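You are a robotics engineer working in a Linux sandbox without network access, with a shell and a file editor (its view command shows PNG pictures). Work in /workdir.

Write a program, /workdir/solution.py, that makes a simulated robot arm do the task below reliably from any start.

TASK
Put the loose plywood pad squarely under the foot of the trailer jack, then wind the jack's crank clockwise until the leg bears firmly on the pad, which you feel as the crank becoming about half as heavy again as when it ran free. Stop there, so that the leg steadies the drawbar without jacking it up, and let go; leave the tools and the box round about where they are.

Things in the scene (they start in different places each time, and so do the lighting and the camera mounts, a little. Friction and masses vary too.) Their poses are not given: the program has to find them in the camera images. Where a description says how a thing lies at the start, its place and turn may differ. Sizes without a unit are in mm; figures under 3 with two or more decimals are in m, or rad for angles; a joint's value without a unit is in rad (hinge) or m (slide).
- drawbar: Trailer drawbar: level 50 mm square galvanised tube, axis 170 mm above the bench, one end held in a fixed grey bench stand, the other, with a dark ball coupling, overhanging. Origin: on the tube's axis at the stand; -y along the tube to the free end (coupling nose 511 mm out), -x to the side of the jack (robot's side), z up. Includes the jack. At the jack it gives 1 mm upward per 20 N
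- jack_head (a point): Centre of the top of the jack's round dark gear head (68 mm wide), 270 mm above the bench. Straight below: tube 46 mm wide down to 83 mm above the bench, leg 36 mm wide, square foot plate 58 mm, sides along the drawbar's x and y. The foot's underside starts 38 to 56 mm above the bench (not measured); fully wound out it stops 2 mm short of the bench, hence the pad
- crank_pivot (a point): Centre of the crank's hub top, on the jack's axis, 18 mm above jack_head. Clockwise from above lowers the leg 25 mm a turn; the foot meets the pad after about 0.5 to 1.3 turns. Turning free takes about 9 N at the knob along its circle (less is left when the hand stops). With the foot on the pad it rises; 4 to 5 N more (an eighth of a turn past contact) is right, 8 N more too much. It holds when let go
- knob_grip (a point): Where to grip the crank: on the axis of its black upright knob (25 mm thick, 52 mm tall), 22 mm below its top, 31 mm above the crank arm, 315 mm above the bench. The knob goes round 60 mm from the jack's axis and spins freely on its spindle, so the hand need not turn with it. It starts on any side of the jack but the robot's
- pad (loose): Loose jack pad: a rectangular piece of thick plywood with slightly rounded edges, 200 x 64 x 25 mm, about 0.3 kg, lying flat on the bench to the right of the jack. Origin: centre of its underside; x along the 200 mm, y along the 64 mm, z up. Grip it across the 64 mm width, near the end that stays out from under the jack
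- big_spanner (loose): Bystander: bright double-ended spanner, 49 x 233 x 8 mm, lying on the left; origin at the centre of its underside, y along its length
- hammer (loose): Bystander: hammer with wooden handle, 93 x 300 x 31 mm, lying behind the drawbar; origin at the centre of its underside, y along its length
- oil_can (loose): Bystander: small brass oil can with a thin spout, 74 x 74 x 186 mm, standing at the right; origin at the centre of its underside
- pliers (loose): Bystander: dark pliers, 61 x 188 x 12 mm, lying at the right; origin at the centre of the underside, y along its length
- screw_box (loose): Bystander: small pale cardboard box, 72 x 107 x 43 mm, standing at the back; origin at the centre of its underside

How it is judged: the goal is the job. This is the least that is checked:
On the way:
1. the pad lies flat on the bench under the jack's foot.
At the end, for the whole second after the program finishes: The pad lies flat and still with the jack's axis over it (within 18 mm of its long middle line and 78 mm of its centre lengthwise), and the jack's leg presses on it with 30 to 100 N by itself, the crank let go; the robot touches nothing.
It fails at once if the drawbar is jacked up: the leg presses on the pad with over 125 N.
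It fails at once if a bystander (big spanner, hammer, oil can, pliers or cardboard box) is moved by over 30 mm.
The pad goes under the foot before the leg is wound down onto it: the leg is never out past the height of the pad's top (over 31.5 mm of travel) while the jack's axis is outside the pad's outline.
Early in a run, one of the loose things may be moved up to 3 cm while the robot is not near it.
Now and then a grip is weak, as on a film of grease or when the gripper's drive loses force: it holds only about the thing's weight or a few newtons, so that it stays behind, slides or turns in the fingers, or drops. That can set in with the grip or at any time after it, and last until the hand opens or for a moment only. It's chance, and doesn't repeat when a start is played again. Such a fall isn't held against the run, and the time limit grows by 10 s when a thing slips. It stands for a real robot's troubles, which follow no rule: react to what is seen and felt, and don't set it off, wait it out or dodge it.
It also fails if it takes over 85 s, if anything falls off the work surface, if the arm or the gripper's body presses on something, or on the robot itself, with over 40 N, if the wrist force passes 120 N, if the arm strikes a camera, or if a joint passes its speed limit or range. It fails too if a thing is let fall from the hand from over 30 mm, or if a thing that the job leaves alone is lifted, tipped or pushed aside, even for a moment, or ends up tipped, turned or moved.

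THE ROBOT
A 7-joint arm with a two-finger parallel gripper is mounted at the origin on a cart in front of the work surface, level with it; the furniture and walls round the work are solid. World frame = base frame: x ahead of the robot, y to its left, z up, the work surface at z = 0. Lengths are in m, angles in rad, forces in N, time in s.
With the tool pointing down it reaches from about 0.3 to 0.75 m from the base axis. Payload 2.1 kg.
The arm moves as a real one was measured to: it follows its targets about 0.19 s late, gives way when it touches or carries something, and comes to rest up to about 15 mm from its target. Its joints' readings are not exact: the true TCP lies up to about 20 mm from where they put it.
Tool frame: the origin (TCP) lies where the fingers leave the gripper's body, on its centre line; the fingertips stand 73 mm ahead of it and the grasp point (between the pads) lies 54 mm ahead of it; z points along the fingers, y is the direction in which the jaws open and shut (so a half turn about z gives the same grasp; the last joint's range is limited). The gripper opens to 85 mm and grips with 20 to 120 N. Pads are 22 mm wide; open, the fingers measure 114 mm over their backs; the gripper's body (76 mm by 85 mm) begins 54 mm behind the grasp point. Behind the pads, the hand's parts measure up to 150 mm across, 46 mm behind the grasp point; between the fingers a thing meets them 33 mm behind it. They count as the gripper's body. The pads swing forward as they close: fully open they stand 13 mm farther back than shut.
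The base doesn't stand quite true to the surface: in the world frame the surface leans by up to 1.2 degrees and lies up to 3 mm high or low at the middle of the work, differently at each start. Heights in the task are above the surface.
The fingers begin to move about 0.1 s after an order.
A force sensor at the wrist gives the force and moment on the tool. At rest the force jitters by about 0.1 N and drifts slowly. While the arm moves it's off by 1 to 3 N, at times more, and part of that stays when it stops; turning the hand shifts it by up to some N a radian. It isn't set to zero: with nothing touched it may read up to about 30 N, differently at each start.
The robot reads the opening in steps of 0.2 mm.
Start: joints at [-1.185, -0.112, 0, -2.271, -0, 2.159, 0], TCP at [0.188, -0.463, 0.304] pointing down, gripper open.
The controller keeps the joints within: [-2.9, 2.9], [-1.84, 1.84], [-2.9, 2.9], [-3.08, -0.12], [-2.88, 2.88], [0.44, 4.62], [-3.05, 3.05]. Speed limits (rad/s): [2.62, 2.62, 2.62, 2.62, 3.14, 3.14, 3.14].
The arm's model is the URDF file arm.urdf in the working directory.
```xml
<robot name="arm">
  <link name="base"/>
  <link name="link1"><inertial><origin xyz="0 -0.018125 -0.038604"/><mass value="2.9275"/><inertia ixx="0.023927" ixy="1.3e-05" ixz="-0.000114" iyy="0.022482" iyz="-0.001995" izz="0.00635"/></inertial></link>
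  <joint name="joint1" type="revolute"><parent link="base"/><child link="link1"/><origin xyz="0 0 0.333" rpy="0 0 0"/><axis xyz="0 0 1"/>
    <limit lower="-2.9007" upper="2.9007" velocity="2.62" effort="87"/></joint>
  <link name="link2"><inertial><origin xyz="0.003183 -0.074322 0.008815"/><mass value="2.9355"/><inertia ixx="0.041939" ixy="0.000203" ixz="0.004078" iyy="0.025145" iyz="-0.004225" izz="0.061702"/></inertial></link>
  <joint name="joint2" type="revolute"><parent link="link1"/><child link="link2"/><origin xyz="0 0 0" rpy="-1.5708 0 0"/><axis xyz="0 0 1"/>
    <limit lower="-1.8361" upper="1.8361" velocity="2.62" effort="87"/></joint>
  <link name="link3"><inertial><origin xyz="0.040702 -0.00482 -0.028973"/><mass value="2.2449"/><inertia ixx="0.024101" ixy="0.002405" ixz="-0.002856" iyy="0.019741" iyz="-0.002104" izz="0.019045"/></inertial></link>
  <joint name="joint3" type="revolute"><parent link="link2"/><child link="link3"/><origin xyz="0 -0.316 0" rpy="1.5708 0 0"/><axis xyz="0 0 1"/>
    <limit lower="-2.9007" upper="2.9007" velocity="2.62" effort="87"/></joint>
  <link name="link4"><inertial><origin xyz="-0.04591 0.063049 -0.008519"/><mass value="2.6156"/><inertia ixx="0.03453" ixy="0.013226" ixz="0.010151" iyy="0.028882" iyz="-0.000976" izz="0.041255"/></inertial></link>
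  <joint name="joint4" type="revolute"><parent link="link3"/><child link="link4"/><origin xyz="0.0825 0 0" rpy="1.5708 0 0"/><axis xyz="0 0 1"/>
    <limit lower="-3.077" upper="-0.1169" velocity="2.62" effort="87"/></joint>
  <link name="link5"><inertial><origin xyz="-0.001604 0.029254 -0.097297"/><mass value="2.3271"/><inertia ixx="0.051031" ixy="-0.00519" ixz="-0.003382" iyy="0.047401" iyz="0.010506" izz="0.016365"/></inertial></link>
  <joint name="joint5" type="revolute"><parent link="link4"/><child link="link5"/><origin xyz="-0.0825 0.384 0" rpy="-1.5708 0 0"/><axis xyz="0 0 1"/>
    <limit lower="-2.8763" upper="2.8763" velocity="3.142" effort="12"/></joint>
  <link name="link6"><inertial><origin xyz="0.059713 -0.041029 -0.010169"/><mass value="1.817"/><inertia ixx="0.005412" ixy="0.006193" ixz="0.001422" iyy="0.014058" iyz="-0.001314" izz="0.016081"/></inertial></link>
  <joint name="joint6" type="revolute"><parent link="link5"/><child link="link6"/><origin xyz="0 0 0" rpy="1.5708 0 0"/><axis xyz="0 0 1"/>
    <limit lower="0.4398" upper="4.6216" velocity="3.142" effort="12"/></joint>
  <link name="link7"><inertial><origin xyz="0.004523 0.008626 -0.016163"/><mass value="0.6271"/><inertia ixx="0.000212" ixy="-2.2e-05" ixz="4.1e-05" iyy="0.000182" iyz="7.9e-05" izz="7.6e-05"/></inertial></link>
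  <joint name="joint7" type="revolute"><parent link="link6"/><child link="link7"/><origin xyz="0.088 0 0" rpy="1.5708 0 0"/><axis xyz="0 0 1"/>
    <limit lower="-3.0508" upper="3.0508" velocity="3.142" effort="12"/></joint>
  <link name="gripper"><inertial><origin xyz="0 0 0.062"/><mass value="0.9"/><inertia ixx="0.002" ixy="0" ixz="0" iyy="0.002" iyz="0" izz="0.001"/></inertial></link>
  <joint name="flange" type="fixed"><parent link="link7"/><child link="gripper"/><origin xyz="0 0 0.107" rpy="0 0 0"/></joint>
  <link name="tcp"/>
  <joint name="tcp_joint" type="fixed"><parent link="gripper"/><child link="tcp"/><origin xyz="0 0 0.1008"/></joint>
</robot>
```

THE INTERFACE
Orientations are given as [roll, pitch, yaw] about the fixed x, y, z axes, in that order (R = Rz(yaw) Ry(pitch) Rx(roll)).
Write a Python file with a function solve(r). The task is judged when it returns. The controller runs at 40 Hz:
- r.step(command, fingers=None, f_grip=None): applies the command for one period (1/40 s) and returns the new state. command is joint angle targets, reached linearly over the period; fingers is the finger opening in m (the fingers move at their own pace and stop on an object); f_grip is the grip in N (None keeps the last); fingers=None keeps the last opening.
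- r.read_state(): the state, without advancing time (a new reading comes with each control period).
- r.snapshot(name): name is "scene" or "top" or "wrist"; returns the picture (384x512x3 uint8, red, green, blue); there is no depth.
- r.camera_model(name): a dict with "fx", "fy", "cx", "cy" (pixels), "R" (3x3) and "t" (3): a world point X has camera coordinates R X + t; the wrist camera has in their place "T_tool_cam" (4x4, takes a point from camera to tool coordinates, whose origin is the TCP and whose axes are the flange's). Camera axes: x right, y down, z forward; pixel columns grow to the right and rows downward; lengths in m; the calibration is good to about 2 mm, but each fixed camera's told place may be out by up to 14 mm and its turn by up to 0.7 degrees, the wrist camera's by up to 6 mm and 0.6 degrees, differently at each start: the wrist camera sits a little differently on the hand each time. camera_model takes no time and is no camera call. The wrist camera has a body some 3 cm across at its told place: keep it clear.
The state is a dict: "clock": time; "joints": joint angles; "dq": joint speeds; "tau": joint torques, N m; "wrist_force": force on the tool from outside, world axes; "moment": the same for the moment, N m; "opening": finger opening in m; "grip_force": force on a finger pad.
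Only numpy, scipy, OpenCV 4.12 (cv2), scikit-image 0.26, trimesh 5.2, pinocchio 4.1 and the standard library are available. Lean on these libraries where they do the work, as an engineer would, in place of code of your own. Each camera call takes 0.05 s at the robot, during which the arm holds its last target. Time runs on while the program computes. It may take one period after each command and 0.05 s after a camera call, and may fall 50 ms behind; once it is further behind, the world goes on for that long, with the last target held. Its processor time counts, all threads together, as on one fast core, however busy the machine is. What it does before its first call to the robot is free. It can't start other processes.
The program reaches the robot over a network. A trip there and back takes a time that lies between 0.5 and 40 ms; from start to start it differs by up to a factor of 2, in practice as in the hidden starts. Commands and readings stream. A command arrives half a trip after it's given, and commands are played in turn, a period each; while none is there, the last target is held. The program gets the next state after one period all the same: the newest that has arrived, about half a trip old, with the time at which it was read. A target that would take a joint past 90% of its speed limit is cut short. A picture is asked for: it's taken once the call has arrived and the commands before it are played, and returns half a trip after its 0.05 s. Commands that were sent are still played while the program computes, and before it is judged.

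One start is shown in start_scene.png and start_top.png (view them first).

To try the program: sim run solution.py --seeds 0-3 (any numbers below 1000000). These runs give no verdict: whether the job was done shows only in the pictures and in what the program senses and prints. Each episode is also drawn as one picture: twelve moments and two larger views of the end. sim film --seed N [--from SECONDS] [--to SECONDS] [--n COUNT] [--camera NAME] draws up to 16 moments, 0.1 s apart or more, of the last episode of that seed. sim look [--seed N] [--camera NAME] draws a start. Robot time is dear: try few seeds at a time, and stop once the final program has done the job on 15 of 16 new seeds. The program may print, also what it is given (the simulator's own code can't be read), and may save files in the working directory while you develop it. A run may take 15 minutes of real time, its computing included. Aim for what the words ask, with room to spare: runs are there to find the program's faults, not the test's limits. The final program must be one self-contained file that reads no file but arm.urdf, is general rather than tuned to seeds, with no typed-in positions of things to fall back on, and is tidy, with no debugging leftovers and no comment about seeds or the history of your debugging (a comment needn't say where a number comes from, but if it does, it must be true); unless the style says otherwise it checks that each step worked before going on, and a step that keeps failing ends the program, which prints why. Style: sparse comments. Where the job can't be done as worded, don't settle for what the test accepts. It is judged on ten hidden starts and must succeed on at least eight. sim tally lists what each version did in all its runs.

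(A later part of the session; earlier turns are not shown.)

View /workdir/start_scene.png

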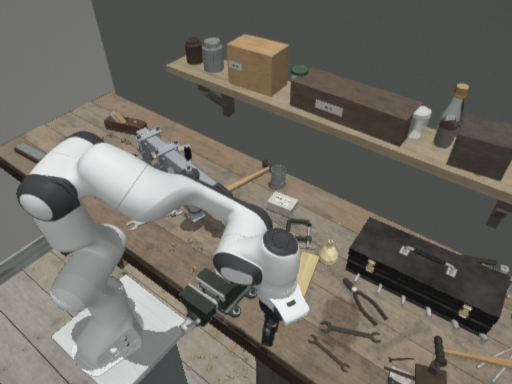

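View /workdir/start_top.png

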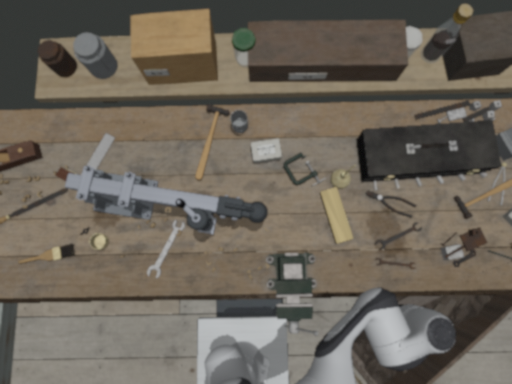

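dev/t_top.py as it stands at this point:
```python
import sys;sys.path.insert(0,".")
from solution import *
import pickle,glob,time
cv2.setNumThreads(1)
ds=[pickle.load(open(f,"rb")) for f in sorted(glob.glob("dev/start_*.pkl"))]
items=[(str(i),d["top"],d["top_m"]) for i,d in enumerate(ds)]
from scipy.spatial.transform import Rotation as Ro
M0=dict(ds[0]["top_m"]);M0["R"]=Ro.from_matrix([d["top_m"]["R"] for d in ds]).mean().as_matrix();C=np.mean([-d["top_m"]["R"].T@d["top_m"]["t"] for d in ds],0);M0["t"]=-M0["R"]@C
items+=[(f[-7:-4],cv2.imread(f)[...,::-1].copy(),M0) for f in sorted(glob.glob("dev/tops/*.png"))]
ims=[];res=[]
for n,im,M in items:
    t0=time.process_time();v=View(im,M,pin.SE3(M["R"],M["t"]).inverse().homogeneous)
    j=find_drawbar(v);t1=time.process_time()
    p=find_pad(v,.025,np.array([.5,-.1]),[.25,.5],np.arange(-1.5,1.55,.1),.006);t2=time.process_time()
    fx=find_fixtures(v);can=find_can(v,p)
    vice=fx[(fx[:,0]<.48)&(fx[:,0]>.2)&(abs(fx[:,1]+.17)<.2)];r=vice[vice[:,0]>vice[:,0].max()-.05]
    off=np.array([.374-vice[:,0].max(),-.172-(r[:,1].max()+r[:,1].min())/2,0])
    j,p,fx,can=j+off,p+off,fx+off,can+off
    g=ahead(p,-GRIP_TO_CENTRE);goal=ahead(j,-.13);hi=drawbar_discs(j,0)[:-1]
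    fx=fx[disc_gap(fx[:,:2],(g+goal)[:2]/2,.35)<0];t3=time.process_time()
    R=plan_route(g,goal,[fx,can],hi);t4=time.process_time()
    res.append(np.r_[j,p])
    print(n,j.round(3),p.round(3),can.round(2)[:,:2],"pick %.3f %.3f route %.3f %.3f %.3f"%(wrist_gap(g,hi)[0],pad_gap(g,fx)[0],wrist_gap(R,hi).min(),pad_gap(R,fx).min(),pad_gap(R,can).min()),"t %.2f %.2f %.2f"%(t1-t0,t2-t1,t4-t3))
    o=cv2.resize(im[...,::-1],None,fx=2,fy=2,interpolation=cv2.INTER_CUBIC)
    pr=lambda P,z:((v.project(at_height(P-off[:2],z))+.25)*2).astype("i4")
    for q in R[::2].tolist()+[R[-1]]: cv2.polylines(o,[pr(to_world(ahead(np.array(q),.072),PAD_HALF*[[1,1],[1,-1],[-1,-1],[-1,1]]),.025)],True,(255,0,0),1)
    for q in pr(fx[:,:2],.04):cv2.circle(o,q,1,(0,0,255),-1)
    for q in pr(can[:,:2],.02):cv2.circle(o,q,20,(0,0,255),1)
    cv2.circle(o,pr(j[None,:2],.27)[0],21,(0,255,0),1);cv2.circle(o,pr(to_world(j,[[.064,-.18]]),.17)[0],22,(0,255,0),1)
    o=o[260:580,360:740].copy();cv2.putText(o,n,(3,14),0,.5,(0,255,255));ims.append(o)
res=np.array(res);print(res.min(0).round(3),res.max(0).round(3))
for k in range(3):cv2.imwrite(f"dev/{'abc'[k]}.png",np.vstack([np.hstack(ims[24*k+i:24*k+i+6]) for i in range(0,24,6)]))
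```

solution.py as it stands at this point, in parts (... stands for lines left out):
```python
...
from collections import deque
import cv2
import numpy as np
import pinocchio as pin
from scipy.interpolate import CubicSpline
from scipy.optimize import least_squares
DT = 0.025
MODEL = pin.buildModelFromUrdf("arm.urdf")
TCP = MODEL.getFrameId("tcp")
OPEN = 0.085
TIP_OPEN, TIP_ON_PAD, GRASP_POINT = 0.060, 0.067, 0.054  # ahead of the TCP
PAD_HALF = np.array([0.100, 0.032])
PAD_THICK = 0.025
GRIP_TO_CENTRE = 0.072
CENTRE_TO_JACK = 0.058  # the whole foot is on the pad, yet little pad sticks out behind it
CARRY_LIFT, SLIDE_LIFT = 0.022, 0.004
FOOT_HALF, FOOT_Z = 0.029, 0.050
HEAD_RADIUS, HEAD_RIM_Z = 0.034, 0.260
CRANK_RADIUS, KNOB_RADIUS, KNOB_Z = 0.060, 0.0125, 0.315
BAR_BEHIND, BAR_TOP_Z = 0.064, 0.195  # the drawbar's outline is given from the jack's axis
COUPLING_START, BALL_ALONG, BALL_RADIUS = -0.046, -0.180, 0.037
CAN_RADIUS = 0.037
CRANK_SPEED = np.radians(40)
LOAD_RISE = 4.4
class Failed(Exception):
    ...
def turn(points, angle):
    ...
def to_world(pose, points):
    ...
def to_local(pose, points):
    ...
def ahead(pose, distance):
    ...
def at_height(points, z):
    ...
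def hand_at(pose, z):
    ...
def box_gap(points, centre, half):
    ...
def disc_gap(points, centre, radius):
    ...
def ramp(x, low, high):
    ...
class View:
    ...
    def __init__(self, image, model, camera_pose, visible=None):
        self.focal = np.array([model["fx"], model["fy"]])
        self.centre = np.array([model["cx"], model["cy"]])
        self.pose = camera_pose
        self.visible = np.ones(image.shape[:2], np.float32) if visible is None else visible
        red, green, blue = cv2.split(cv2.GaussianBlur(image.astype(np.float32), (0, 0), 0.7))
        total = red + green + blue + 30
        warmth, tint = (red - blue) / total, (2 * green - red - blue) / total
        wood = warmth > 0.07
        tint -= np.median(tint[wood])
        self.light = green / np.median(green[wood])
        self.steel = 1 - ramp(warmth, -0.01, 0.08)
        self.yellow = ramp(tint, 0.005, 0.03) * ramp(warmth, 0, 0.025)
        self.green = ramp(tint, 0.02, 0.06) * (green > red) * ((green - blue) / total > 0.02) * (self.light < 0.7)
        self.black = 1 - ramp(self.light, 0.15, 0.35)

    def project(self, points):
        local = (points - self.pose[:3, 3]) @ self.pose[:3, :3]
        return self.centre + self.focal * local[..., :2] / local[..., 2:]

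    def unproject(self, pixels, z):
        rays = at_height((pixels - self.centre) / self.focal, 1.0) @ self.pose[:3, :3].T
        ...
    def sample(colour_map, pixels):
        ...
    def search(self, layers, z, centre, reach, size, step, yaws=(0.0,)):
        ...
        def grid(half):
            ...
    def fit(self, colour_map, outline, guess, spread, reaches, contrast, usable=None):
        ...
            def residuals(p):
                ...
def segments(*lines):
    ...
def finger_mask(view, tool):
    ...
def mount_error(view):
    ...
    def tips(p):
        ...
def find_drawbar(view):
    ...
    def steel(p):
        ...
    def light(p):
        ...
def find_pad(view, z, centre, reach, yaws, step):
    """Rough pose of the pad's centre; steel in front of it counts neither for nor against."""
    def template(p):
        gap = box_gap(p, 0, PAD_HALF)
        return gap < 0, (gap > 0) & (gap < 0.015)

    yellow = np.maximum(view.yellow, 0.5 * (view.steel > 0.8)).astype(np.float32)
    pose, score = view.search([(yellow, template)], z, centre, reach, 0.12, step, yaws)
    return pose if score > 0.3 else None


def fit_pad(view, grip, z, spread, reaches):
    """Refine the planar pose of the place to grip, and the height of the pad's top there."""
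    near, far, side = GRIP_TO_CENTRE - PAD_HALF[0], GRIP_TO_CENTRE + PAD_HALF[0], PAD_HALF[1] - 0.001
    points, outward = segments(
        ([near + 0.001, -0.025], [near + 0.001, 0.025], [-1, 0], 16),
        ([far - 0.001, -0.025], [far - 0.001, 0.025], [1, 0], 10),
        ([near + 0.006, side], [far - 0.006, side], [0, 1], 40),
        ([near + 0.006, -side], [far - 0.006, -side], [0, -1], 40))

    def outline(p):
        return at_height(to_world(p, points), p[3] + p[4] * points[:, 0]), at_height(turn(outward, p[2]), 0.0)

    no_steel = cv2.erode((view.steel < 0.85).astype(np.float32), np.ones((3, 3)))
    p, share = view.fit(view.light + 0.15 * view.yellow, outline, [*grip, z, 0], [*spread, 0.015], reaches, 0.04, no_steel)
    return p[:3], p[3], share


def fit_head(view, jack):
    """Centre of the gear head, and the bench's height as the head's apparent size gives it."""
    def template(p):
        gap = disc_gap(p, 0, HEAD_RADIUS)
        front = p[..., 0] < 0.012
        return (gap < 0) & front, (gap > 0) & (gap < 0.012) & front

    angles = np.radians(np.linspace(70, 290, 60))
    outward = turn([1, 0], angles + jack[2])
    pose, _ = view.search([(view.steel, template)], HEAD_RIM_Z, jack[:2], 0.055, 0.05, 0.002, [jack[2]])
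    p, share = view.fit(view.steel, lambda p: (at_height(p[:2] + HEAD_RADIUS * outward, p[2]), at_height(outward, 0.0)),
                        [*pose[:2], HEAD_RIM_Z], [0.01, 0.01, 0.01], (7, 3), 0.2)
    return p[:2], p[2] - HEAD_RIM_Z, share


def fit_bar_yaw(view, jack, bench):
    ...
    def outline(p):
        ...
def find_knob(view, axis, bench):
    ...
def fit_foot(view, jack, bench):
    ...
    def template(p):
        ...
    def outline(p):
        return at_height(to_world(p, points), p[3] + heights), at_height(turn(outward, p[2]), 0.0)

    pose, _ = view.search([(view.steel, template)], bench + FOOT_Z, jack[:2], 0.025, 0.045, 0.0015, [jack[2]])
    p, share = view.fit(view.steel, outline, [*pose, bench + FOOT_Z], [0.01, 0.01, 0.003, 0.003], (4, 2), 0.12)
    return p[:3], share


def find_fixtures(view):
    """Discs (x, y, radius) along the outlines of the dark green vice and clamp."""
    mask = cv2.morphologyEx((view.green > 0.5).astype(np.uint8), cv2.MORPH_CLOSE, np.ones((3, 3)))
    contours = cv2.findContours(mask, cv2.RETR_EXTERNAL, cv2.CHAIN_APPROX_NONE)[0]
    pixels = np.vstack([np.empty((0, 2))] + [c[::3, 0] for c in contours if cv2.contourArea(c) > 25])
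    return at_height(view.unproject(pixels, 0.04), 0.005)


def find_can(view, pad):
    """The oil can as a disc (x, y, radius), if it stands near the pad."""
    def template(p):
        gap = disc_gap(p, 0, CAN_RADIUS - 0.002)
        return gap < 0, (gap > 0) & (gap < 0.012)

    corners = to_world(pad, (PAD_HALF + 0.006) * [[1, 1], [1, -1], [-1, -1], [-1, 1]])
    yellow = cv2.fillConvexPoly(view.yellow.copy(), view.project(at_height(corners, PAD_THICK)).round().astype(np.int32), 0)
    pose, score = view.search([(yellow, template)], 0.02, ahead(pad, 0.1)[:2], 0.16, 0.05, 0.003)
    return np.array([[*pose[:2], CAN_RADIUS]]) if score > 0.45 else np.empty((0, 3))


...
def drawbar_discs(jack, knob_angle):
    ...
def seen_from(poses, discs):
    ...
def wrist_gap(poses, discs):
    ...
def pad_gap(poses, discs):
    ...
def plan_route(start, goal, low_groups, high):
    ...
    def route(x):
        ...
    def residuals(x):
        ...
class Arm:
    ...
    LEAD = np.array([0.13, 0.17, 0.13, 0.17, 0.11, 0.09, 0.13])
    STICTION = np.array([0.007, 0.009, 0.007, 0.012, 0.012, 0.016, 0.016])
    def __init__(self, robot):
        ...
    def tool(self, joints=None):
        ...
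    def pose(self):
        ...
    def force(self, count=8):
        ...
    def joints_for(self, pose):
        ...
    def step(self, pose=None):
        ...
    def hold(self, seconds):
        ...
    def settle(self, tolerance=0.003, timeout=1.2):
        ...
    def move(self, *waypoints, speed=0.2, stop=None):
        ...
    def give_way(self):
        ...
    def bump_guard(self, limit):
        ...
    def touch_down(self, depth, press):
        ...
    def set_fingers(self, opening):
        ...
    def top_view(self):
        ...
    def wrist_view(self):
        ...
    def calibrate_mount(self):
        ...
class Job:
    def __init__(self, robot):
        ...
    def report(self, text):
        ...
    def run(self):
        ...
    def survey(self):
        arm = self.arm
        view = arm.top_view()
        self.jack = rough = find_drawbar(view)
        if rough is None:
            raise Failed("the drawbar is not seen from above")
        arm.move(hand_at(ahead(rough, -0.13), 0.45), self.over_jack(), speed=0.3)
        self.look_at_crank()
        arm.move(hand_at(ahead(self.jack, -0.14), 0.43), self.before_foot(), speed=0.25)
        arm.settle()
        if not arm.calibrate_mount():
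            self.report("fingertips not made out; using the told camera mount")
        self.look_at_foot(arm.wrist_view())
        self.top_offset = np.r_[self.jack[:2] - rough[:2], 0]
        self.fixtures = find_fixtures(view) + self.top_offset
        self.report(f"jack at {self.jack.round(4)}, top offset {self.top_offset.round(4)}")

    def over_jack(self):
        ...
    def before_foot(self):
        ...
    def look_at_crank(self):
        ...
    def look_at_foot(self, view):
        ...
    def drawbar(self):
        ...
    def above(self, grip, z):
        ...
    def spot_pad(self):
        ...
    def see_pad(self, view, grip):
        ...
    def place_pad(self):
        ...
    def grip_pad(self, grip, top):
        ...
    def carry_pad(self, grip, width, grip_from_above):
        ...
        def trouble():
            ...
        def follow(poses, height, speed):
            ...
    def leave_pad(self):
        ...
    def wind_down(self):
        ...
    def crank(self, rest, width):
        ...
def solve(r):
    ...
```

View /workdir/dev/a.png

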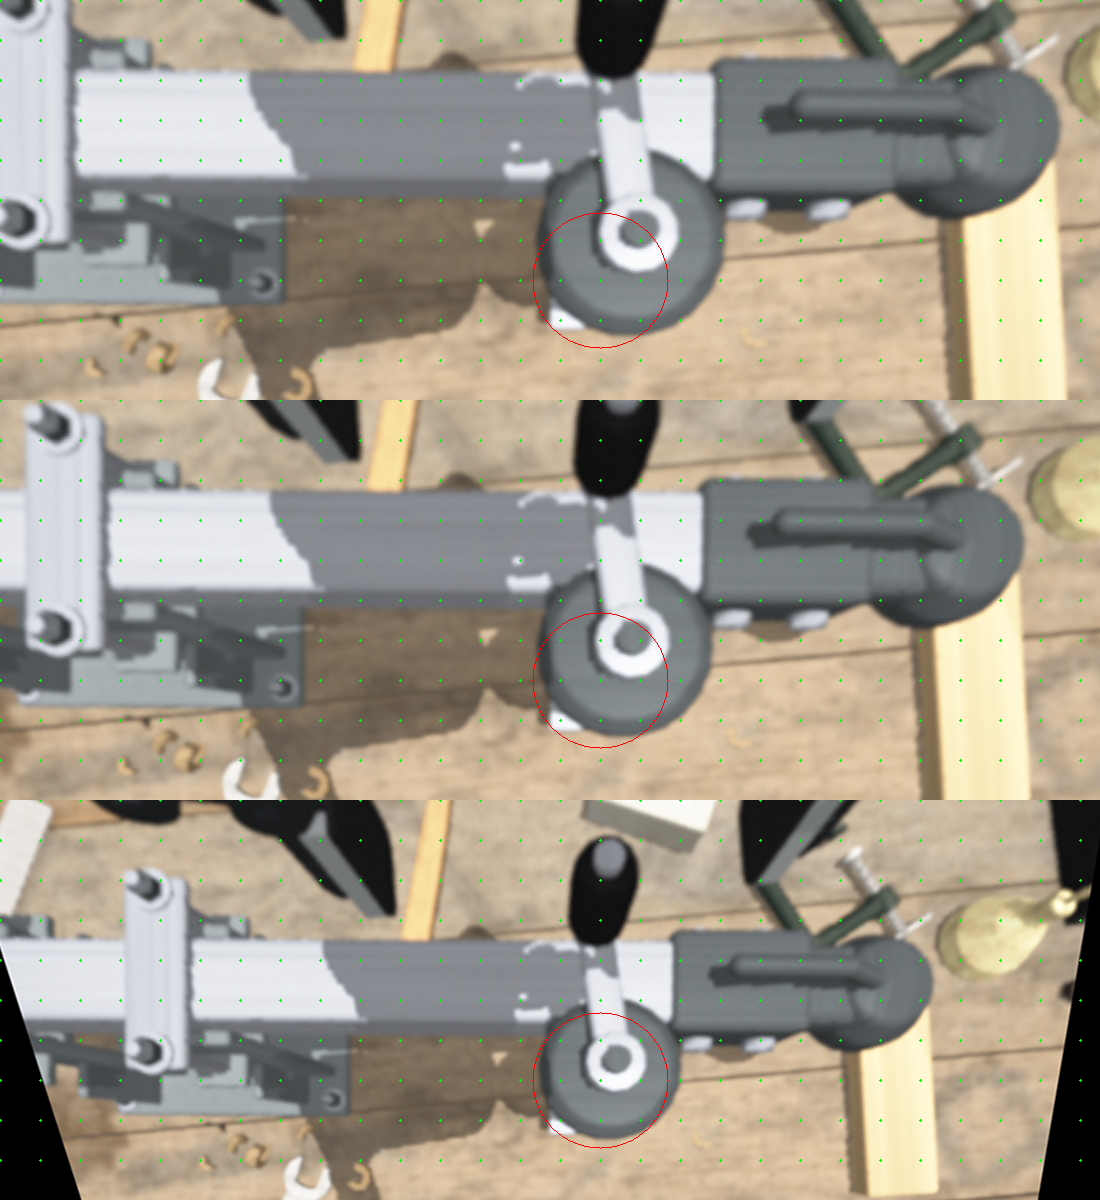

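```bash
cd /workdir; cat > dev/t2.py <<'E'
import sys;sys.path.insert(0,".")
from solution import *
import pickle,glob
ims=[]
for i in [6,100,101,102,4,1,103,104]:
    im=pickle.load(open(f"dev/start_{i:02d}.pkl","rb"))["top"] if i<99 else cv2.imread(f"dev/tops/{i}.png")[...,::-1]
    R,G,B=cv2.split(cv2.GaussianBlur(im.astype("f4"),(0,0),.7));S=R+G+B+30;w=(R-B)/S;t=(2*G-R-B)/S;wood=w>.07
    print(i,[np.median(c[wood]).round() for c in(R,G,B)],np.median(t[wood]).round(3));t-=np.median(t[wood])
    v=lambda x,lo,hi:cv2.applyColorMap(np.clip((x-lo)/(hi-lo)*255,0,255).astype("u1"),cv2.COLORMAP_TURBO)
    ims.append(np.vstack([x[130:320,160:380] for x in(im[...,::-1],v(t,-.02,.08),v(w,-.05,.2),v(G/np.median(G[wood]),0,2))]))
cv2.imwrite("dev/a.png",cv2.resize(np.hstack(ims),None,fx=1.15,fy=1.15))
E
python dev/t2.py
```

View /workdir/dev/a.png

```text
6 [np.float32(117.0), np.float32(102.0), np.float32(84.0)] 0.006
100 [np.float32(136.0), np.float32(119.0), np.float32(97.0)] 0.009
101 [np.float32(134.0), np.float32(117.0), np.float32(97.0)] 0.007
102 [np.float32(123.0), np.float32(109.0), np.float32(91.0)] 0.008
4 [np.float32(137.0), np.float32(122.0), np.float32(99.0)] 0.012
1 [np.float32(124.0), np.float32(107.0), np.float32(86.0)] 0.013
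103 [np.float32(135.0), np.float32(120.0), np.float32(98.0)] 0.013
104 [np.float32(127.0), np.float32(113.0), np.float32(94.0)] 0.012
```

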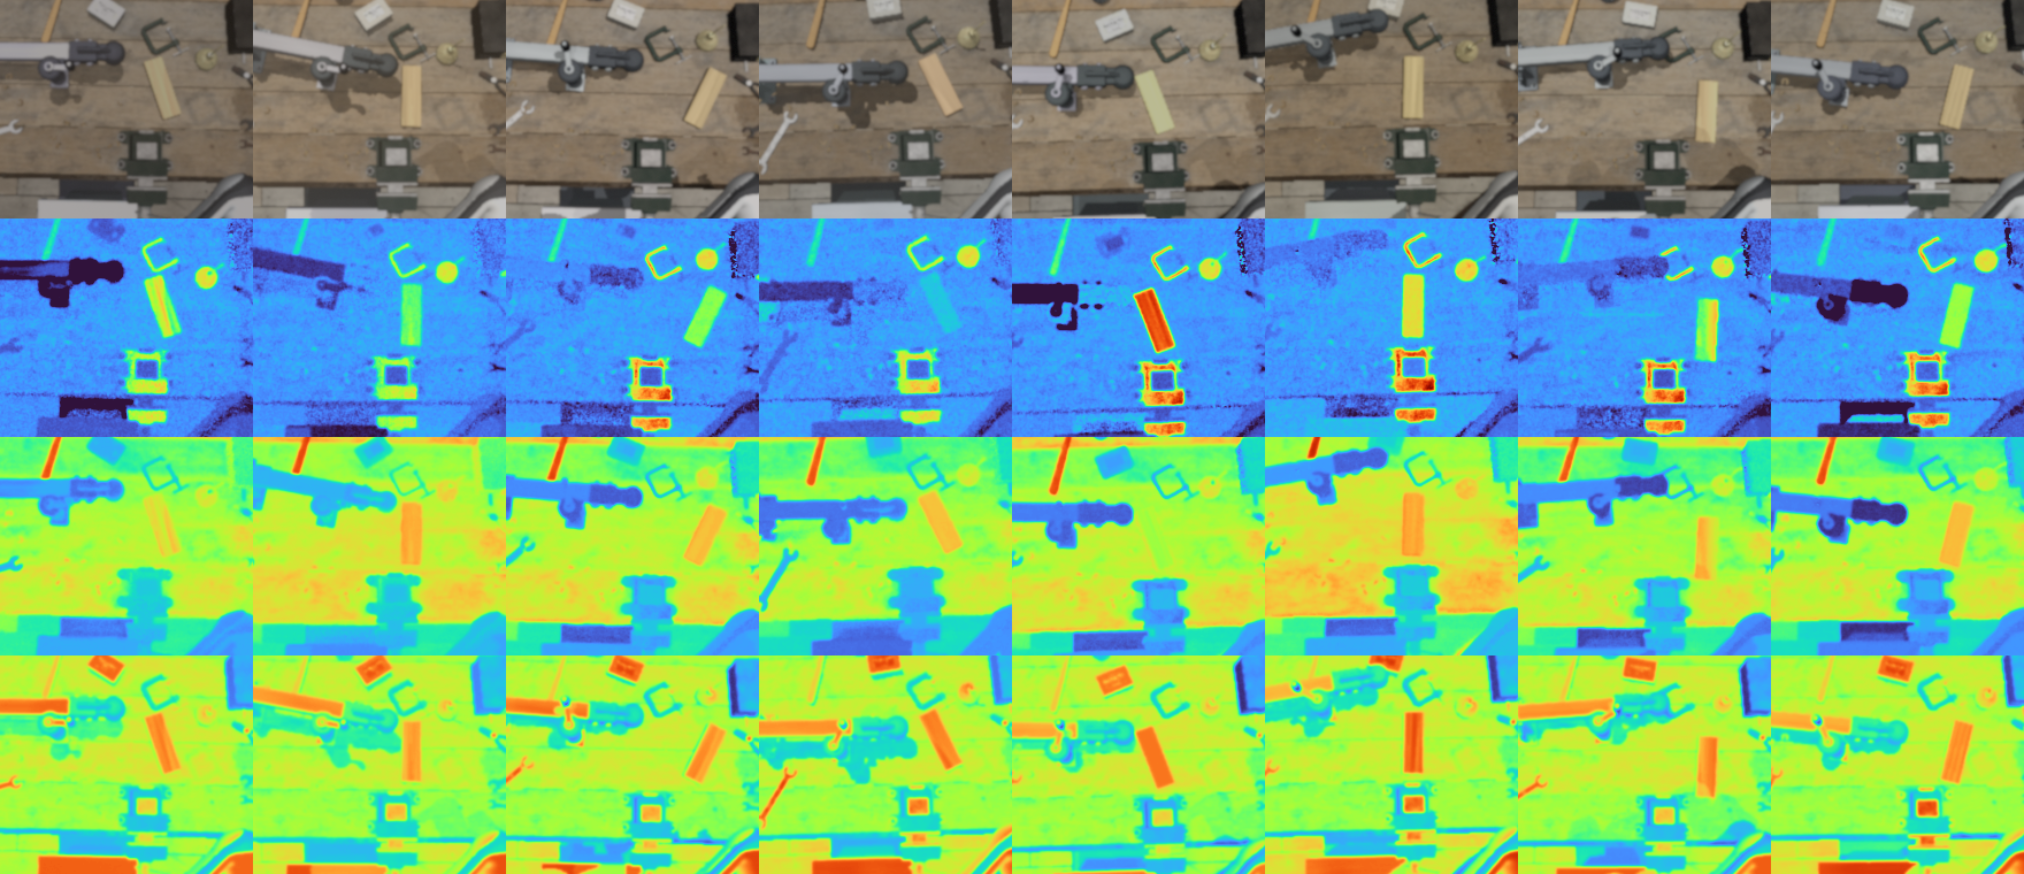

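```bash
cd /workdir; cat > dev/ed.py <<'E'
def edit(*pairs,fn="/workdir/solution.py"):
    s=open(fn).read()
    for a,b in zip(pairs[::2],pairs[1::2]):
        assert s.count(a)==1,(s.count(a),a)
        s=s.replace(a,b)
    open(fn,"w").write(s)
def between(a,b,new,fn="/workdir/solution.py"):
    s=open(fn).read();assert s.count(a)==1,a;i=s.index(a);j=s.index(b,i+1)
    open(fn,"w").write(s[:i]+new+s[j:])
E
cat > dev/e1.py <<'E'
from ed import *
between("        tint -= np.median","    def project",'''        warmth, tint = warmth - np.median(warmth[wood]), tint - np.median(tint[wood])
        self.light = green / np.median(green[wood])
        self.steel = 1 - ramp(warmth + np.clip(tint - 0.015, 0, 0.05) * (self.light > 0.8), -0.11, -0.02)
        self.yellow = ramp(tint + np.maximum(warmth, 0) / 2, 0.005, 0.035) * (1 - self.steel)
        self.green = (tint > 0.02) & (warmth < -0.02) & (self.light < 0.75)
        self.black = 1 - ramp(self.light, 0.15, 0.35)

''')
between("    def template(p):\n        gap = box_gap(p, 0, PAD_HALF)","def fit_pad",'''    def face(p):
        gap = box_gap(p, 0, PAD_HALF)
        return gap < 0, (gap > 0) & (gap < 0.015)

    def rim(p):
        gap = box_gap(p, 0, PAD_HALF)
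        return (gap < 0) & (gap > -0.009), (gap > 0) & (gap < 0.009)

    free = view.steel < 0.8
    layers = [(np.where(free, view.yellow, 0.4), face), (np.where(free, 0.5 + 2 * np.log(view.light + 0.05), 0.5), rim)]
    pose, score = view.search(layers, z, centre, reach, 0.12, step, yaws)
    print("padscore", score)
    return pose if score > 0.2 else None


''')
between("def find_fixtures","def find_can",'''def find_fixtures(view, jack):
    """Discs (x, y, radius) along the outlines of the dark green vice and clamp."""
    green = cv2.morphologyEx(view.green.astype(np.uint8), cv2.MORPH_OPEN, np.ones((2, 2)))
    mask = green | cv2.dilate(green, np.ones((11, 11))) & (view.steel > 0.4)
    contours = cv2.findContours(mask, cv2.RETR_EXTERNAL, cv2.CHAIN_APPROX_NONE)[0]
    pixels = np.vstack([np.empty((0, 2))] + [c[::3, 0] for c in contours if cv2.contourArea(c) > 25])
    local = to_local(jack, view.unproject(pixels, BAR_TOP_Z))
    off_drawbar = (box_gap(local, [BAR_BEHIND, 0.1], [0.05, 0.33]) > 0) & (disc_gap(local, 0, 0.08) > 0)
    return at_height(view.unproject(pixels[off_drawbar], 0.04), 0.002)


''')
edit("find_fixtures(view) +","find_fixtures(view, rough) +")
edit("fx=find_fixtures(v)","fx=find_fixtures(v,j)",fn="/workdir/dev/t_top.py")
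E
python dev/e1.py; OMP_NUM_THREADS=1 python dev/t_top.py | paste - - | cut -c1-200
```

View /workdir/dev/a.png

```text
padscore 0.587827	0 [0.581 0.025 0.025] [ 0.502 -0.315  0.3  ] [[ 0.67 -0.35]] pick 0.193 0.032 route 0.025 0.019 0.035 t 0.11 0.02 0.14
padscore 0.61179256	1 [0.596 0.097 0.137] [ 0.503 -0.182  0.   ] [[ 0.62 -0.34]] pick 0.187 0.016 route 0.025 0.016 0.094 t 0.11 0.02 0.08
padscore 0.6382153	2 [0.565 0.02  0.075] [ 0.503 -0.22   0.1  ] [[ 0.67 -0.34]] pick 0.122 0.020 route 0.025 0.020 0.082 t 0.11 0.02 0.09
padscore 0.5891479	3 [0.545 0.101 0.062] [ 0.491 -0.313  0.1  ] [[ 0.68 -0.37]] pick 0.216 0.038 route 0.025 0.022 0.053 t 0.11 0.02 0.10
padscore 0.55707103	4 [ 0.508  0.119 -0.05 ] [ 0.502 -0.158  0.3  ] [] pick 0.087 0.024 route 0.025 0.024 1.000 t 0.11 0.02 0.10
padscore 0.57698023	5 [ 0.55   0.079 -0.125] [ 0.503 -0.297 -0.6  ] [[ 0.66 -0.34]] pick 0.095 0.043 route 0.025 0.018 0.022 t 0.11 0.02 0.15
padscore 0.53656584	6 [ 0.536  0.111 -0.   ] [ 0.52  -0.226  0.3  ] [] pick 0.145 0.004 route 0.025 0.004 1.000 t 0.11 0.02 0.10
padscore 0.5886284	7 [ 0.541  0.121 -0.05 ] [ 0.526 -0.293 -0.2  ] [[ 0.65 -0.35]] pick 0.144 0.005 route 0.025 0.005 -0.000 t 0.11 0.02 0.13
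padscore 0.56766516	8 [0.568 0.101 0.075] [ 0.532 -0.312 -0.6  ] [[ 0.74 -0.32]] pick 0.149 0.067 route 0.025 0.020 0.070 t 0.11 0.02 0.14
padscore 0.6305581	9 [0.568 0.05  0.2  ] [ 0.522 -0.212  0.   ] [[ 0.67 -0.36]] pick 0.151 -0.003 route 0.025 -0.003 0.092 t 0.11 0.02 0.12
padscore 0.59281063	10 [ 0.506  0.025 -0.113] [ 0.489 -0.243  0.   ] [[ 0.62 -0.36]] pick 0.069 0.019 route 0.017 0.019 0.057 t 0.11 0.02 0.15
padscore 0.6192043	11 [ 0.505  0.079 -0.05 ] [ 0.489 -0.261  0.3  ] [[ 0.61 -0.36]] pick 0.138 0.016 route 0.021 0.016 0.062 t 0.10 0.02 0.16
padscore 0.57851774	100 [ 0.558  0.038 -0.225] [ 0.505 -0.232  0.   ] [[ 0.64 -0.36]] pick 0.081 0.021 route 0.025 0.021 0.062 t 0.11 0.02 0.09
padscore 0.60034543	101 [ 0.552  0.062 -0.113] [ 0.503 -0.356 -0.5  ] [[ 0.69 -0.37]] pick 0.137 0.074 route 0.025 0.017 0.050 t 0.11 0.02 0.17
padscore 0.39540547	102 [ 0.476  0.069 -0.   ] [ 0.52  -0.258  0.4  ] [[ 0.68 -0.36]] pick 0.101 0.011 route 0.014 0.011 0.083 t 0.11 0.02 0.21
padscore 0.6026194	103 [0.569 0.018 0.05 ] [ 0.468 -0.316 -0.1  ] [[ 0.67 -0.38]] pick 0.195 0.020 route 0.025 0.020 0.063 t 0.10 0.02 0.08
padscore 0.5835047	104 [ 0.491  0.102 -0.125] [ 0.491 -0.282 -0.3  ] [[ 0.67 -0.39]] pick 0.093 0.026 route 0.018 0.017 0.064 t 0.10 0.02 0.17
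padscore 0.6304834	105 [0.521 0.179 0.012] [ 0.49  -0.169  0.   ] [] pick 0.139 0.014 route 0.025 0.014 1.000 t 0.10 0.02 0.08
padscore 0.5699074	106 [0.533 0.065 0.012] [ 0.47 -0.32 -0.4 ] [[ 0.63 -0.35]] pick 0.151 0.026 route 0.025 0.018 0.027 t 0.10 0.02 0.17
padscore 0.5606232	107 [0.546 0.054 0.075] [ 0.476 -0.255 -0.3  ] [[ 0.66 -0.37]] pick 0.144 0.004 route 0.025 0.004 0.076 t 0.11 0.02 0.14
padscore 0.57207155	108 [ 0.589  0.043 -0.113] [ 0.474 -0.261 -0.1  ] [[ 0.66 -0.38]] pick 0.168 0.008 route 0.025 0.008 0.079 t 0.10 0.02 0.14
padscore 0.6067046	109 [ 0.563  0.064 -0.1  ] [ 0.481 -0.308 -0.1  ] [[ 0.64 -0.36]] pick 0.165 0.029 route 0.025 0.023 0.030 t 0.10 0.02 0.07
padscore 0.6400645	110 [ 0.556  0.115 -0.075] [ 0.45  -0.297  0.2  ] [[ 0.63 -0.39]] pick 0.239 0.002 route 0.025 0.002 0.073 t 0.10 0.02 0.14
padscore 0.61365795	111 [ 0.541  0.136 -0.038] [ 0.497 -0.36   0.   ] [[ 0.65 -0.35]] pick 0.247 0.061 route 0.025 0.025 0.020 t 0.10 0.02 0.07
padscore 0.6031532	112 [ 0.489  0.139 -0.163] [ 0.507 -0.208 -0.1  ] [[ 0.64 -0.36]] pick 0.063 0.014 route 0.018 0.014 0.079 t 0.10 0.02 0.09
padscore 0.57545304	113 [ 0.604  0.107 -0.   ] [ 0.439 -0.315  0.1  ] [[ 0.66 -0.36]] pick 0.299 0.014 route 0.025 0.014 0.043 t 0.10 0.02 0.14
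padscore 0.5478831	114 [ 0.563  0.042 -0.063] [ 0.511 -0.306  0.1  ] [[ 0.74 -0.34]] pick 0.152 0.020 route 0.025 0.020 0.087 t 0.10 0.02 0.12
padscore 0.5616624	115 [0.576 0.096 0.012] [ 0.479 -0.235 -0.2  ] [[ 0.63 -0.36]] pick 0.174 0.007 route 0.025 0.007 0.058 t 0.11 0.02 0.13
padscore 0.57249475	116 [ 0.594  0.08  -0.   ] [ 0.507 -0.305  0.   ] [[ 0.65 -0.36]] pick 0.204 0.048 route 0.025 0.026 0.013 t 0.11 0.02 0.09
padscore 0.65053165	117 [ 0.523  0.074 -0.025] [ 0.479 -0.286 -0.3  ] [[ 0.63 -0.37]] pick 0.123 0.020 route 0.025 0.019 0.031 t 0.10 0.02 0.17
padscore 0.6112407	118 [ 0.542  0.072 -0.   ] [ 0.499 -0.34  -0.1  ] [[ 0.65 -0.36]] pick 0.178 0.036 route 0.025 0.022 0.015 t 0.11 0.02 0.10
padscore 0.37906653	119 [0.555 0.081 0.037] [ 0.49  -0.272  0.1  ] [[ 0.66 -0.34]] pick 0.185 0.020 route 0.025 0.020 0.050 t 0.10 0.02 0.10
padscore 0.60226405	120 [ 0.551  0.008 -0.05 ] [ 0.505 -0.281  0.5  ] [[ 0.68 -0.34]] pick 0.114 0.027 route 0.025 0.027 0.066 t 0.10 0.02 0.07
padscore 0.3945637	121 [0.565 0.087 0.075] [ 0.531 -0.255 -0.2  ] [[ 0.64 -0.35]] pick 0.132 0.000 route 0.025 0.000 0.008 t 0.11 0.02 0.17
padscore 0.3800966	122 [ 0.508  0.057 -0.163] [ 0.511 -0.236  0.3  ] [[ 0.65 -0.37]] pick 0.074 0.017 route 0.018 0.017 0.095 t 0.10 0.02 0.17
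padscore 0.5935571	123 [ 0.516  0.031 -0.15 ] [ 0.49  -0.344  0.2  ] [[ 0.67 -0.35]] pick 0.142 0.043 route 0.017 0.019 0.037 t 0.11 0.02 0.14
padscore 0.5858625	124 [ 0.491  0.082 -0.113] [ 0.496 -0.279  0.   ] [[ 0.67 -0.34]] pick 0.098 0.025 route 0.017 0.014 0.043 t 0.10 0.02 0.12
padscore 0.5594466	125 [ 0.551  0.017 -0.225] [ 0.49  -0.336 -0.3  ] [[ 0.65 -0.36]] pick 0.097 0.050 route 0.025 0.028 0.019 t 0.11 0.02 0.09
padscore 0.62759924	126 [0.567 0.118 0.137] [ 0.481 -0.215  0.   ] [[ 0.67 -0.37]] pick 0.206 0.006 route 0.025 0.006 0.110 t 0.11 0.02 0.12
padscore 0.58673847	127 [0.596 0.036 0.187] [ 0.517 -0.152 -0.3  ] [[ 0.65 -0.34]] pick 0.113 0.020 route 0.025 0.020 0.102 t 0.11 0.02 0.07
padscore 0.5892925	128 [ 0.539  0.041 -0.   ] [ 0.492 -0.139  0.   ] [] pick 0.067 0.016 route 0.025 0.016 1.000 t 0.11 0.02 0.09
padscore 0.608199	129 [ 0.636 -0.019  0.087] [ 0.516 -0.25  -0.2  ] [[ 0.67 -0.38]] pick 0.180 0.005 route 0.025 0.005 0.067 t 0.11 0.02 0.18
padscore 0.66401154	130 [ 0.507  0.023 -0.   ] [ 0.48  -0.313  0.2  ] [[ 0.63 -0.34]] pick 0.145 0.029 route 0.021 0.021 0.009 t 0.11 0.02 0.16
padscore 0.6328724	131 [0.585 0.022 0.112] [ 0.52  -0.341 -0.5  ] [[ 0.67 -0.36]] pick 0.151 0.060 route 0.025 0.018 0.011 t 0.11 0.02 0.14
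padscore 0.46755067	132 [0.551 0.107 0.025] [ 0.511 -0.262  0.3  ] [[ 0.64 -0.38]] pick 0.188 0.014 route 0.025 0.014 0.083 t 0.11 0.02 0.13
padscore 0.6145655	133 [0.566 0.053 0.037] [ 0.499 -0.216  0.   ] [[ 0.67 -0.37]] pick 0.142 0.023 route 0.025 0.023 0.106 t 0.11 0.02 0.09
padscore 0.577797	134 [ 0.508  0.036 -0.063] [ 0.492 -0.314 -0.1  ] [[ 0.68 -0.37]] pick 0.105 0.038 route 0.019 0.022 0.058 t 0.10 0.02 0.14
padscore 0.5906724	135 [0.563 0.01  0.037] [ 0.492 -0.152  0.5  ] [] pick 0.073 0.017 route 0.025 0.017 1.000 t 0.11 0.02 0.10
padscore 0.4008181	136 [0.568 0.053 0.037] [ 0.519 -0.19  -0.2  ] [] pick 0.110 0.014 route 0.025 0.014 1.000 t 0.10 0.02 0.08
padscore 0.5196603	137 [0.572 0.056 0.125] [ 0.505 -0.252 -0.2  ] [[ 0.65 -0.38]] pick 0.159 0.024 route 0.025 0.021 0.051 t 0.11 0.02 0.14
padscore 0.4541742	138 [ 0.546  0.094 -0.   ] [ 0.503 -0.246 -0.6  ] [[ 0.64 -0.36]] pick 0.091 0.034 route 0.025 0.021 0.041 t 0.11 0.02 0.10
padscore 0.5462228	139 [ 0.544  0.062 -0.05 ] [ 0.511 -0.244 -0.5  ] [[ 0.6  -0.38]] pick 0.066 0.022 route 0.025 0.019 0.028 t 0.11 0.02 0.13
padscore 0.6128956	140 [0.55  0.14  0.012] [ 0.5   -0.297 -0.3  ] [[ 0.69 -0.34]] pick 0.186 0.021 route 0.025 0.020 0.054 t 0.11 0.02 0.10
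padscore 0.6352304	141 [ 0.51   0.082 -0.15 ] [ 0.511 -0.261 -0.2  ] [[ 0.65 -0.36]] pick 0.064 0.018 route 0.018 0.018 0.032 t 0.11 0.02 0.10
padscore 0.33568007	142 [ 0.513  0.156 -0.15 ] [ 0.486 -0.257 -0.1  ] [[ 0.68 -0.38]] pick 0.144 0.017 route 0.025 0.017 0.094 t 0.11 0.02 0.12
padscore 0.5804813	143 [ 0.508  0.034 -0.   ] [ 0.481 -0.241 -0.3  ] [[ 0.65 -0.36]] pick 0.082 0.008 route 0.025 0.008 0.063 t 0.11 0.02 0.14
padscore 0.63196903	144 [ 0.522  0.074 -0.   ] [ 0.474 -0.2    0.   ] [[ 0.65 -0.35]] pick 0.120 0.002 route 0.025 0.002 0.104 t 0.11 0.02 0.14
padscore 0.5449306	145 [ 0.515  0.002 -0.2  ] [ 0.51  -0.312 -0.2  ] [[ 0.63 -0.38]] pick 0.042 0.012 route 0.013 0.012 -0.001 t 0.11 0.02 0.16
padscore 0.63802683	146 [ 0.542  0.103 -0.025] [ 0.461 -0.337 -0.4  ] [[ 0.63 -0.36]] pick 0.195 0.025 route 0.025 0.018 0.027 t 0.11 0.02 0.19
padscore 0.6327621	147 [0.549 0.117 0.075] [ 0.521 -0.348 -0.3  ] [[ 0.7  -0.36]] pick 0.206 0.066 route 0.025 0.022 0.038 t 0.11 0.02 0.17
padscore 0.5686656	148 [0.616 0.014 0.075] [ 0.494 -0.279 -0.4  ] [[ 0.67 -0.38]] pick 0.183 0.028 route 0.025 0.018 0.068 t 0.11 0.02 0.21
padscore 0.4951691	149 [0.557 0.093 0.05 ] [ 0.455 -0.295  0.2  ] [[ 0.62 -0.38]] pick 0.246 0.003 route 0.025 0.003 0.047 t 0.11 0.02 0.15
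padscore 0.58106554	150 [0.574 0.078 0.1  ] [ 0.493 -0.198 -0.1  ] [[ 0.69 -0.34]] pick 0.166 0.018 route 0.025 0.018 0.104 t 0.11 0.02 0.12
padscore 0.37261918	151 [0.568 0.075 0.137] [ 0.492 -0.33  -0.1  ] [[ 0.63 -0.38]] pick 0.223 0.043 route 0.025 0.025 0.009 t 0.11 0.02 0.10
padscore 0.5687684	152 [ 0.533 -0.    -0.125] [ 0.492 -0.358  0.4  ] [[ 0.69 -0.35]] pick 0.162 0.064 route 0.023 0.025 0.053 t 0.11 0.02 0.10
padscore 0.65793777	153 [ 0.526  0.066 -0.05 ] [ 0.475 -0.342 -0.2  ] [[ 0.65 -0.36]] pick 0.163 0.046 route 0.025 0.022 0.040 t 0.11 0.02 0.15
padscore 0.5847368	154 [ 0.513  0.051 -0.   ] [ 0.481 -0.312  0.3  ] [[ 0.67 -0.38]] pick 0.173 0.037 route 0.025 0.018 0.069 t 0.11 0.02 0.17
padscore 0.5331099	155 [ 0.541  0.05  -0.075] [ 0.513 -0.213  0.2  ] [] pick 0.089 0.006 route 0.025 0.006 1.000 t 0.11 0.02 0.10
padscore 0.4950676	156 [ 0.546 -0.003 -0.   ] [ 0.479 -0.324 -0.3  ] [[ 0.64 -0.35]] pick 0.130 0.031 route 0.025 0.028 0.028 t 0.11 0.02 0.11
padscore 0.6159346	157 [ 0.548  0.046 -0.05 ] [ 0.463 -0.32   0.4  ] [[ 0.64 -0.38]] pick 0.204 0.039 route 0.025 0.018 0.062 t 0.11 0.02 0.12
padscore 0.5850084	158 [ 0.524  0.036 -0.25 ] [ 0.522 -0.337 -0.5  ] [[ 0.69 -0.36]] pick 0.058 0.054 route 0.017 0.017 0.026 t 0.11 0.02 0.13
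padscore 0.5534805	159 [ 0.519  0.121 -0.1  ] [ 0.5  -0.15 -0.3 ] [] pick 0.055 0.019 route 0.025 0.019 1.000 t 0.11 0.02 0.09
[ 0.476 -0.019 -0.25   0.439 -0.36  -0.6  ] [ 0.636  0.179  0.2    0.532 -0.139  0.5  ]
```

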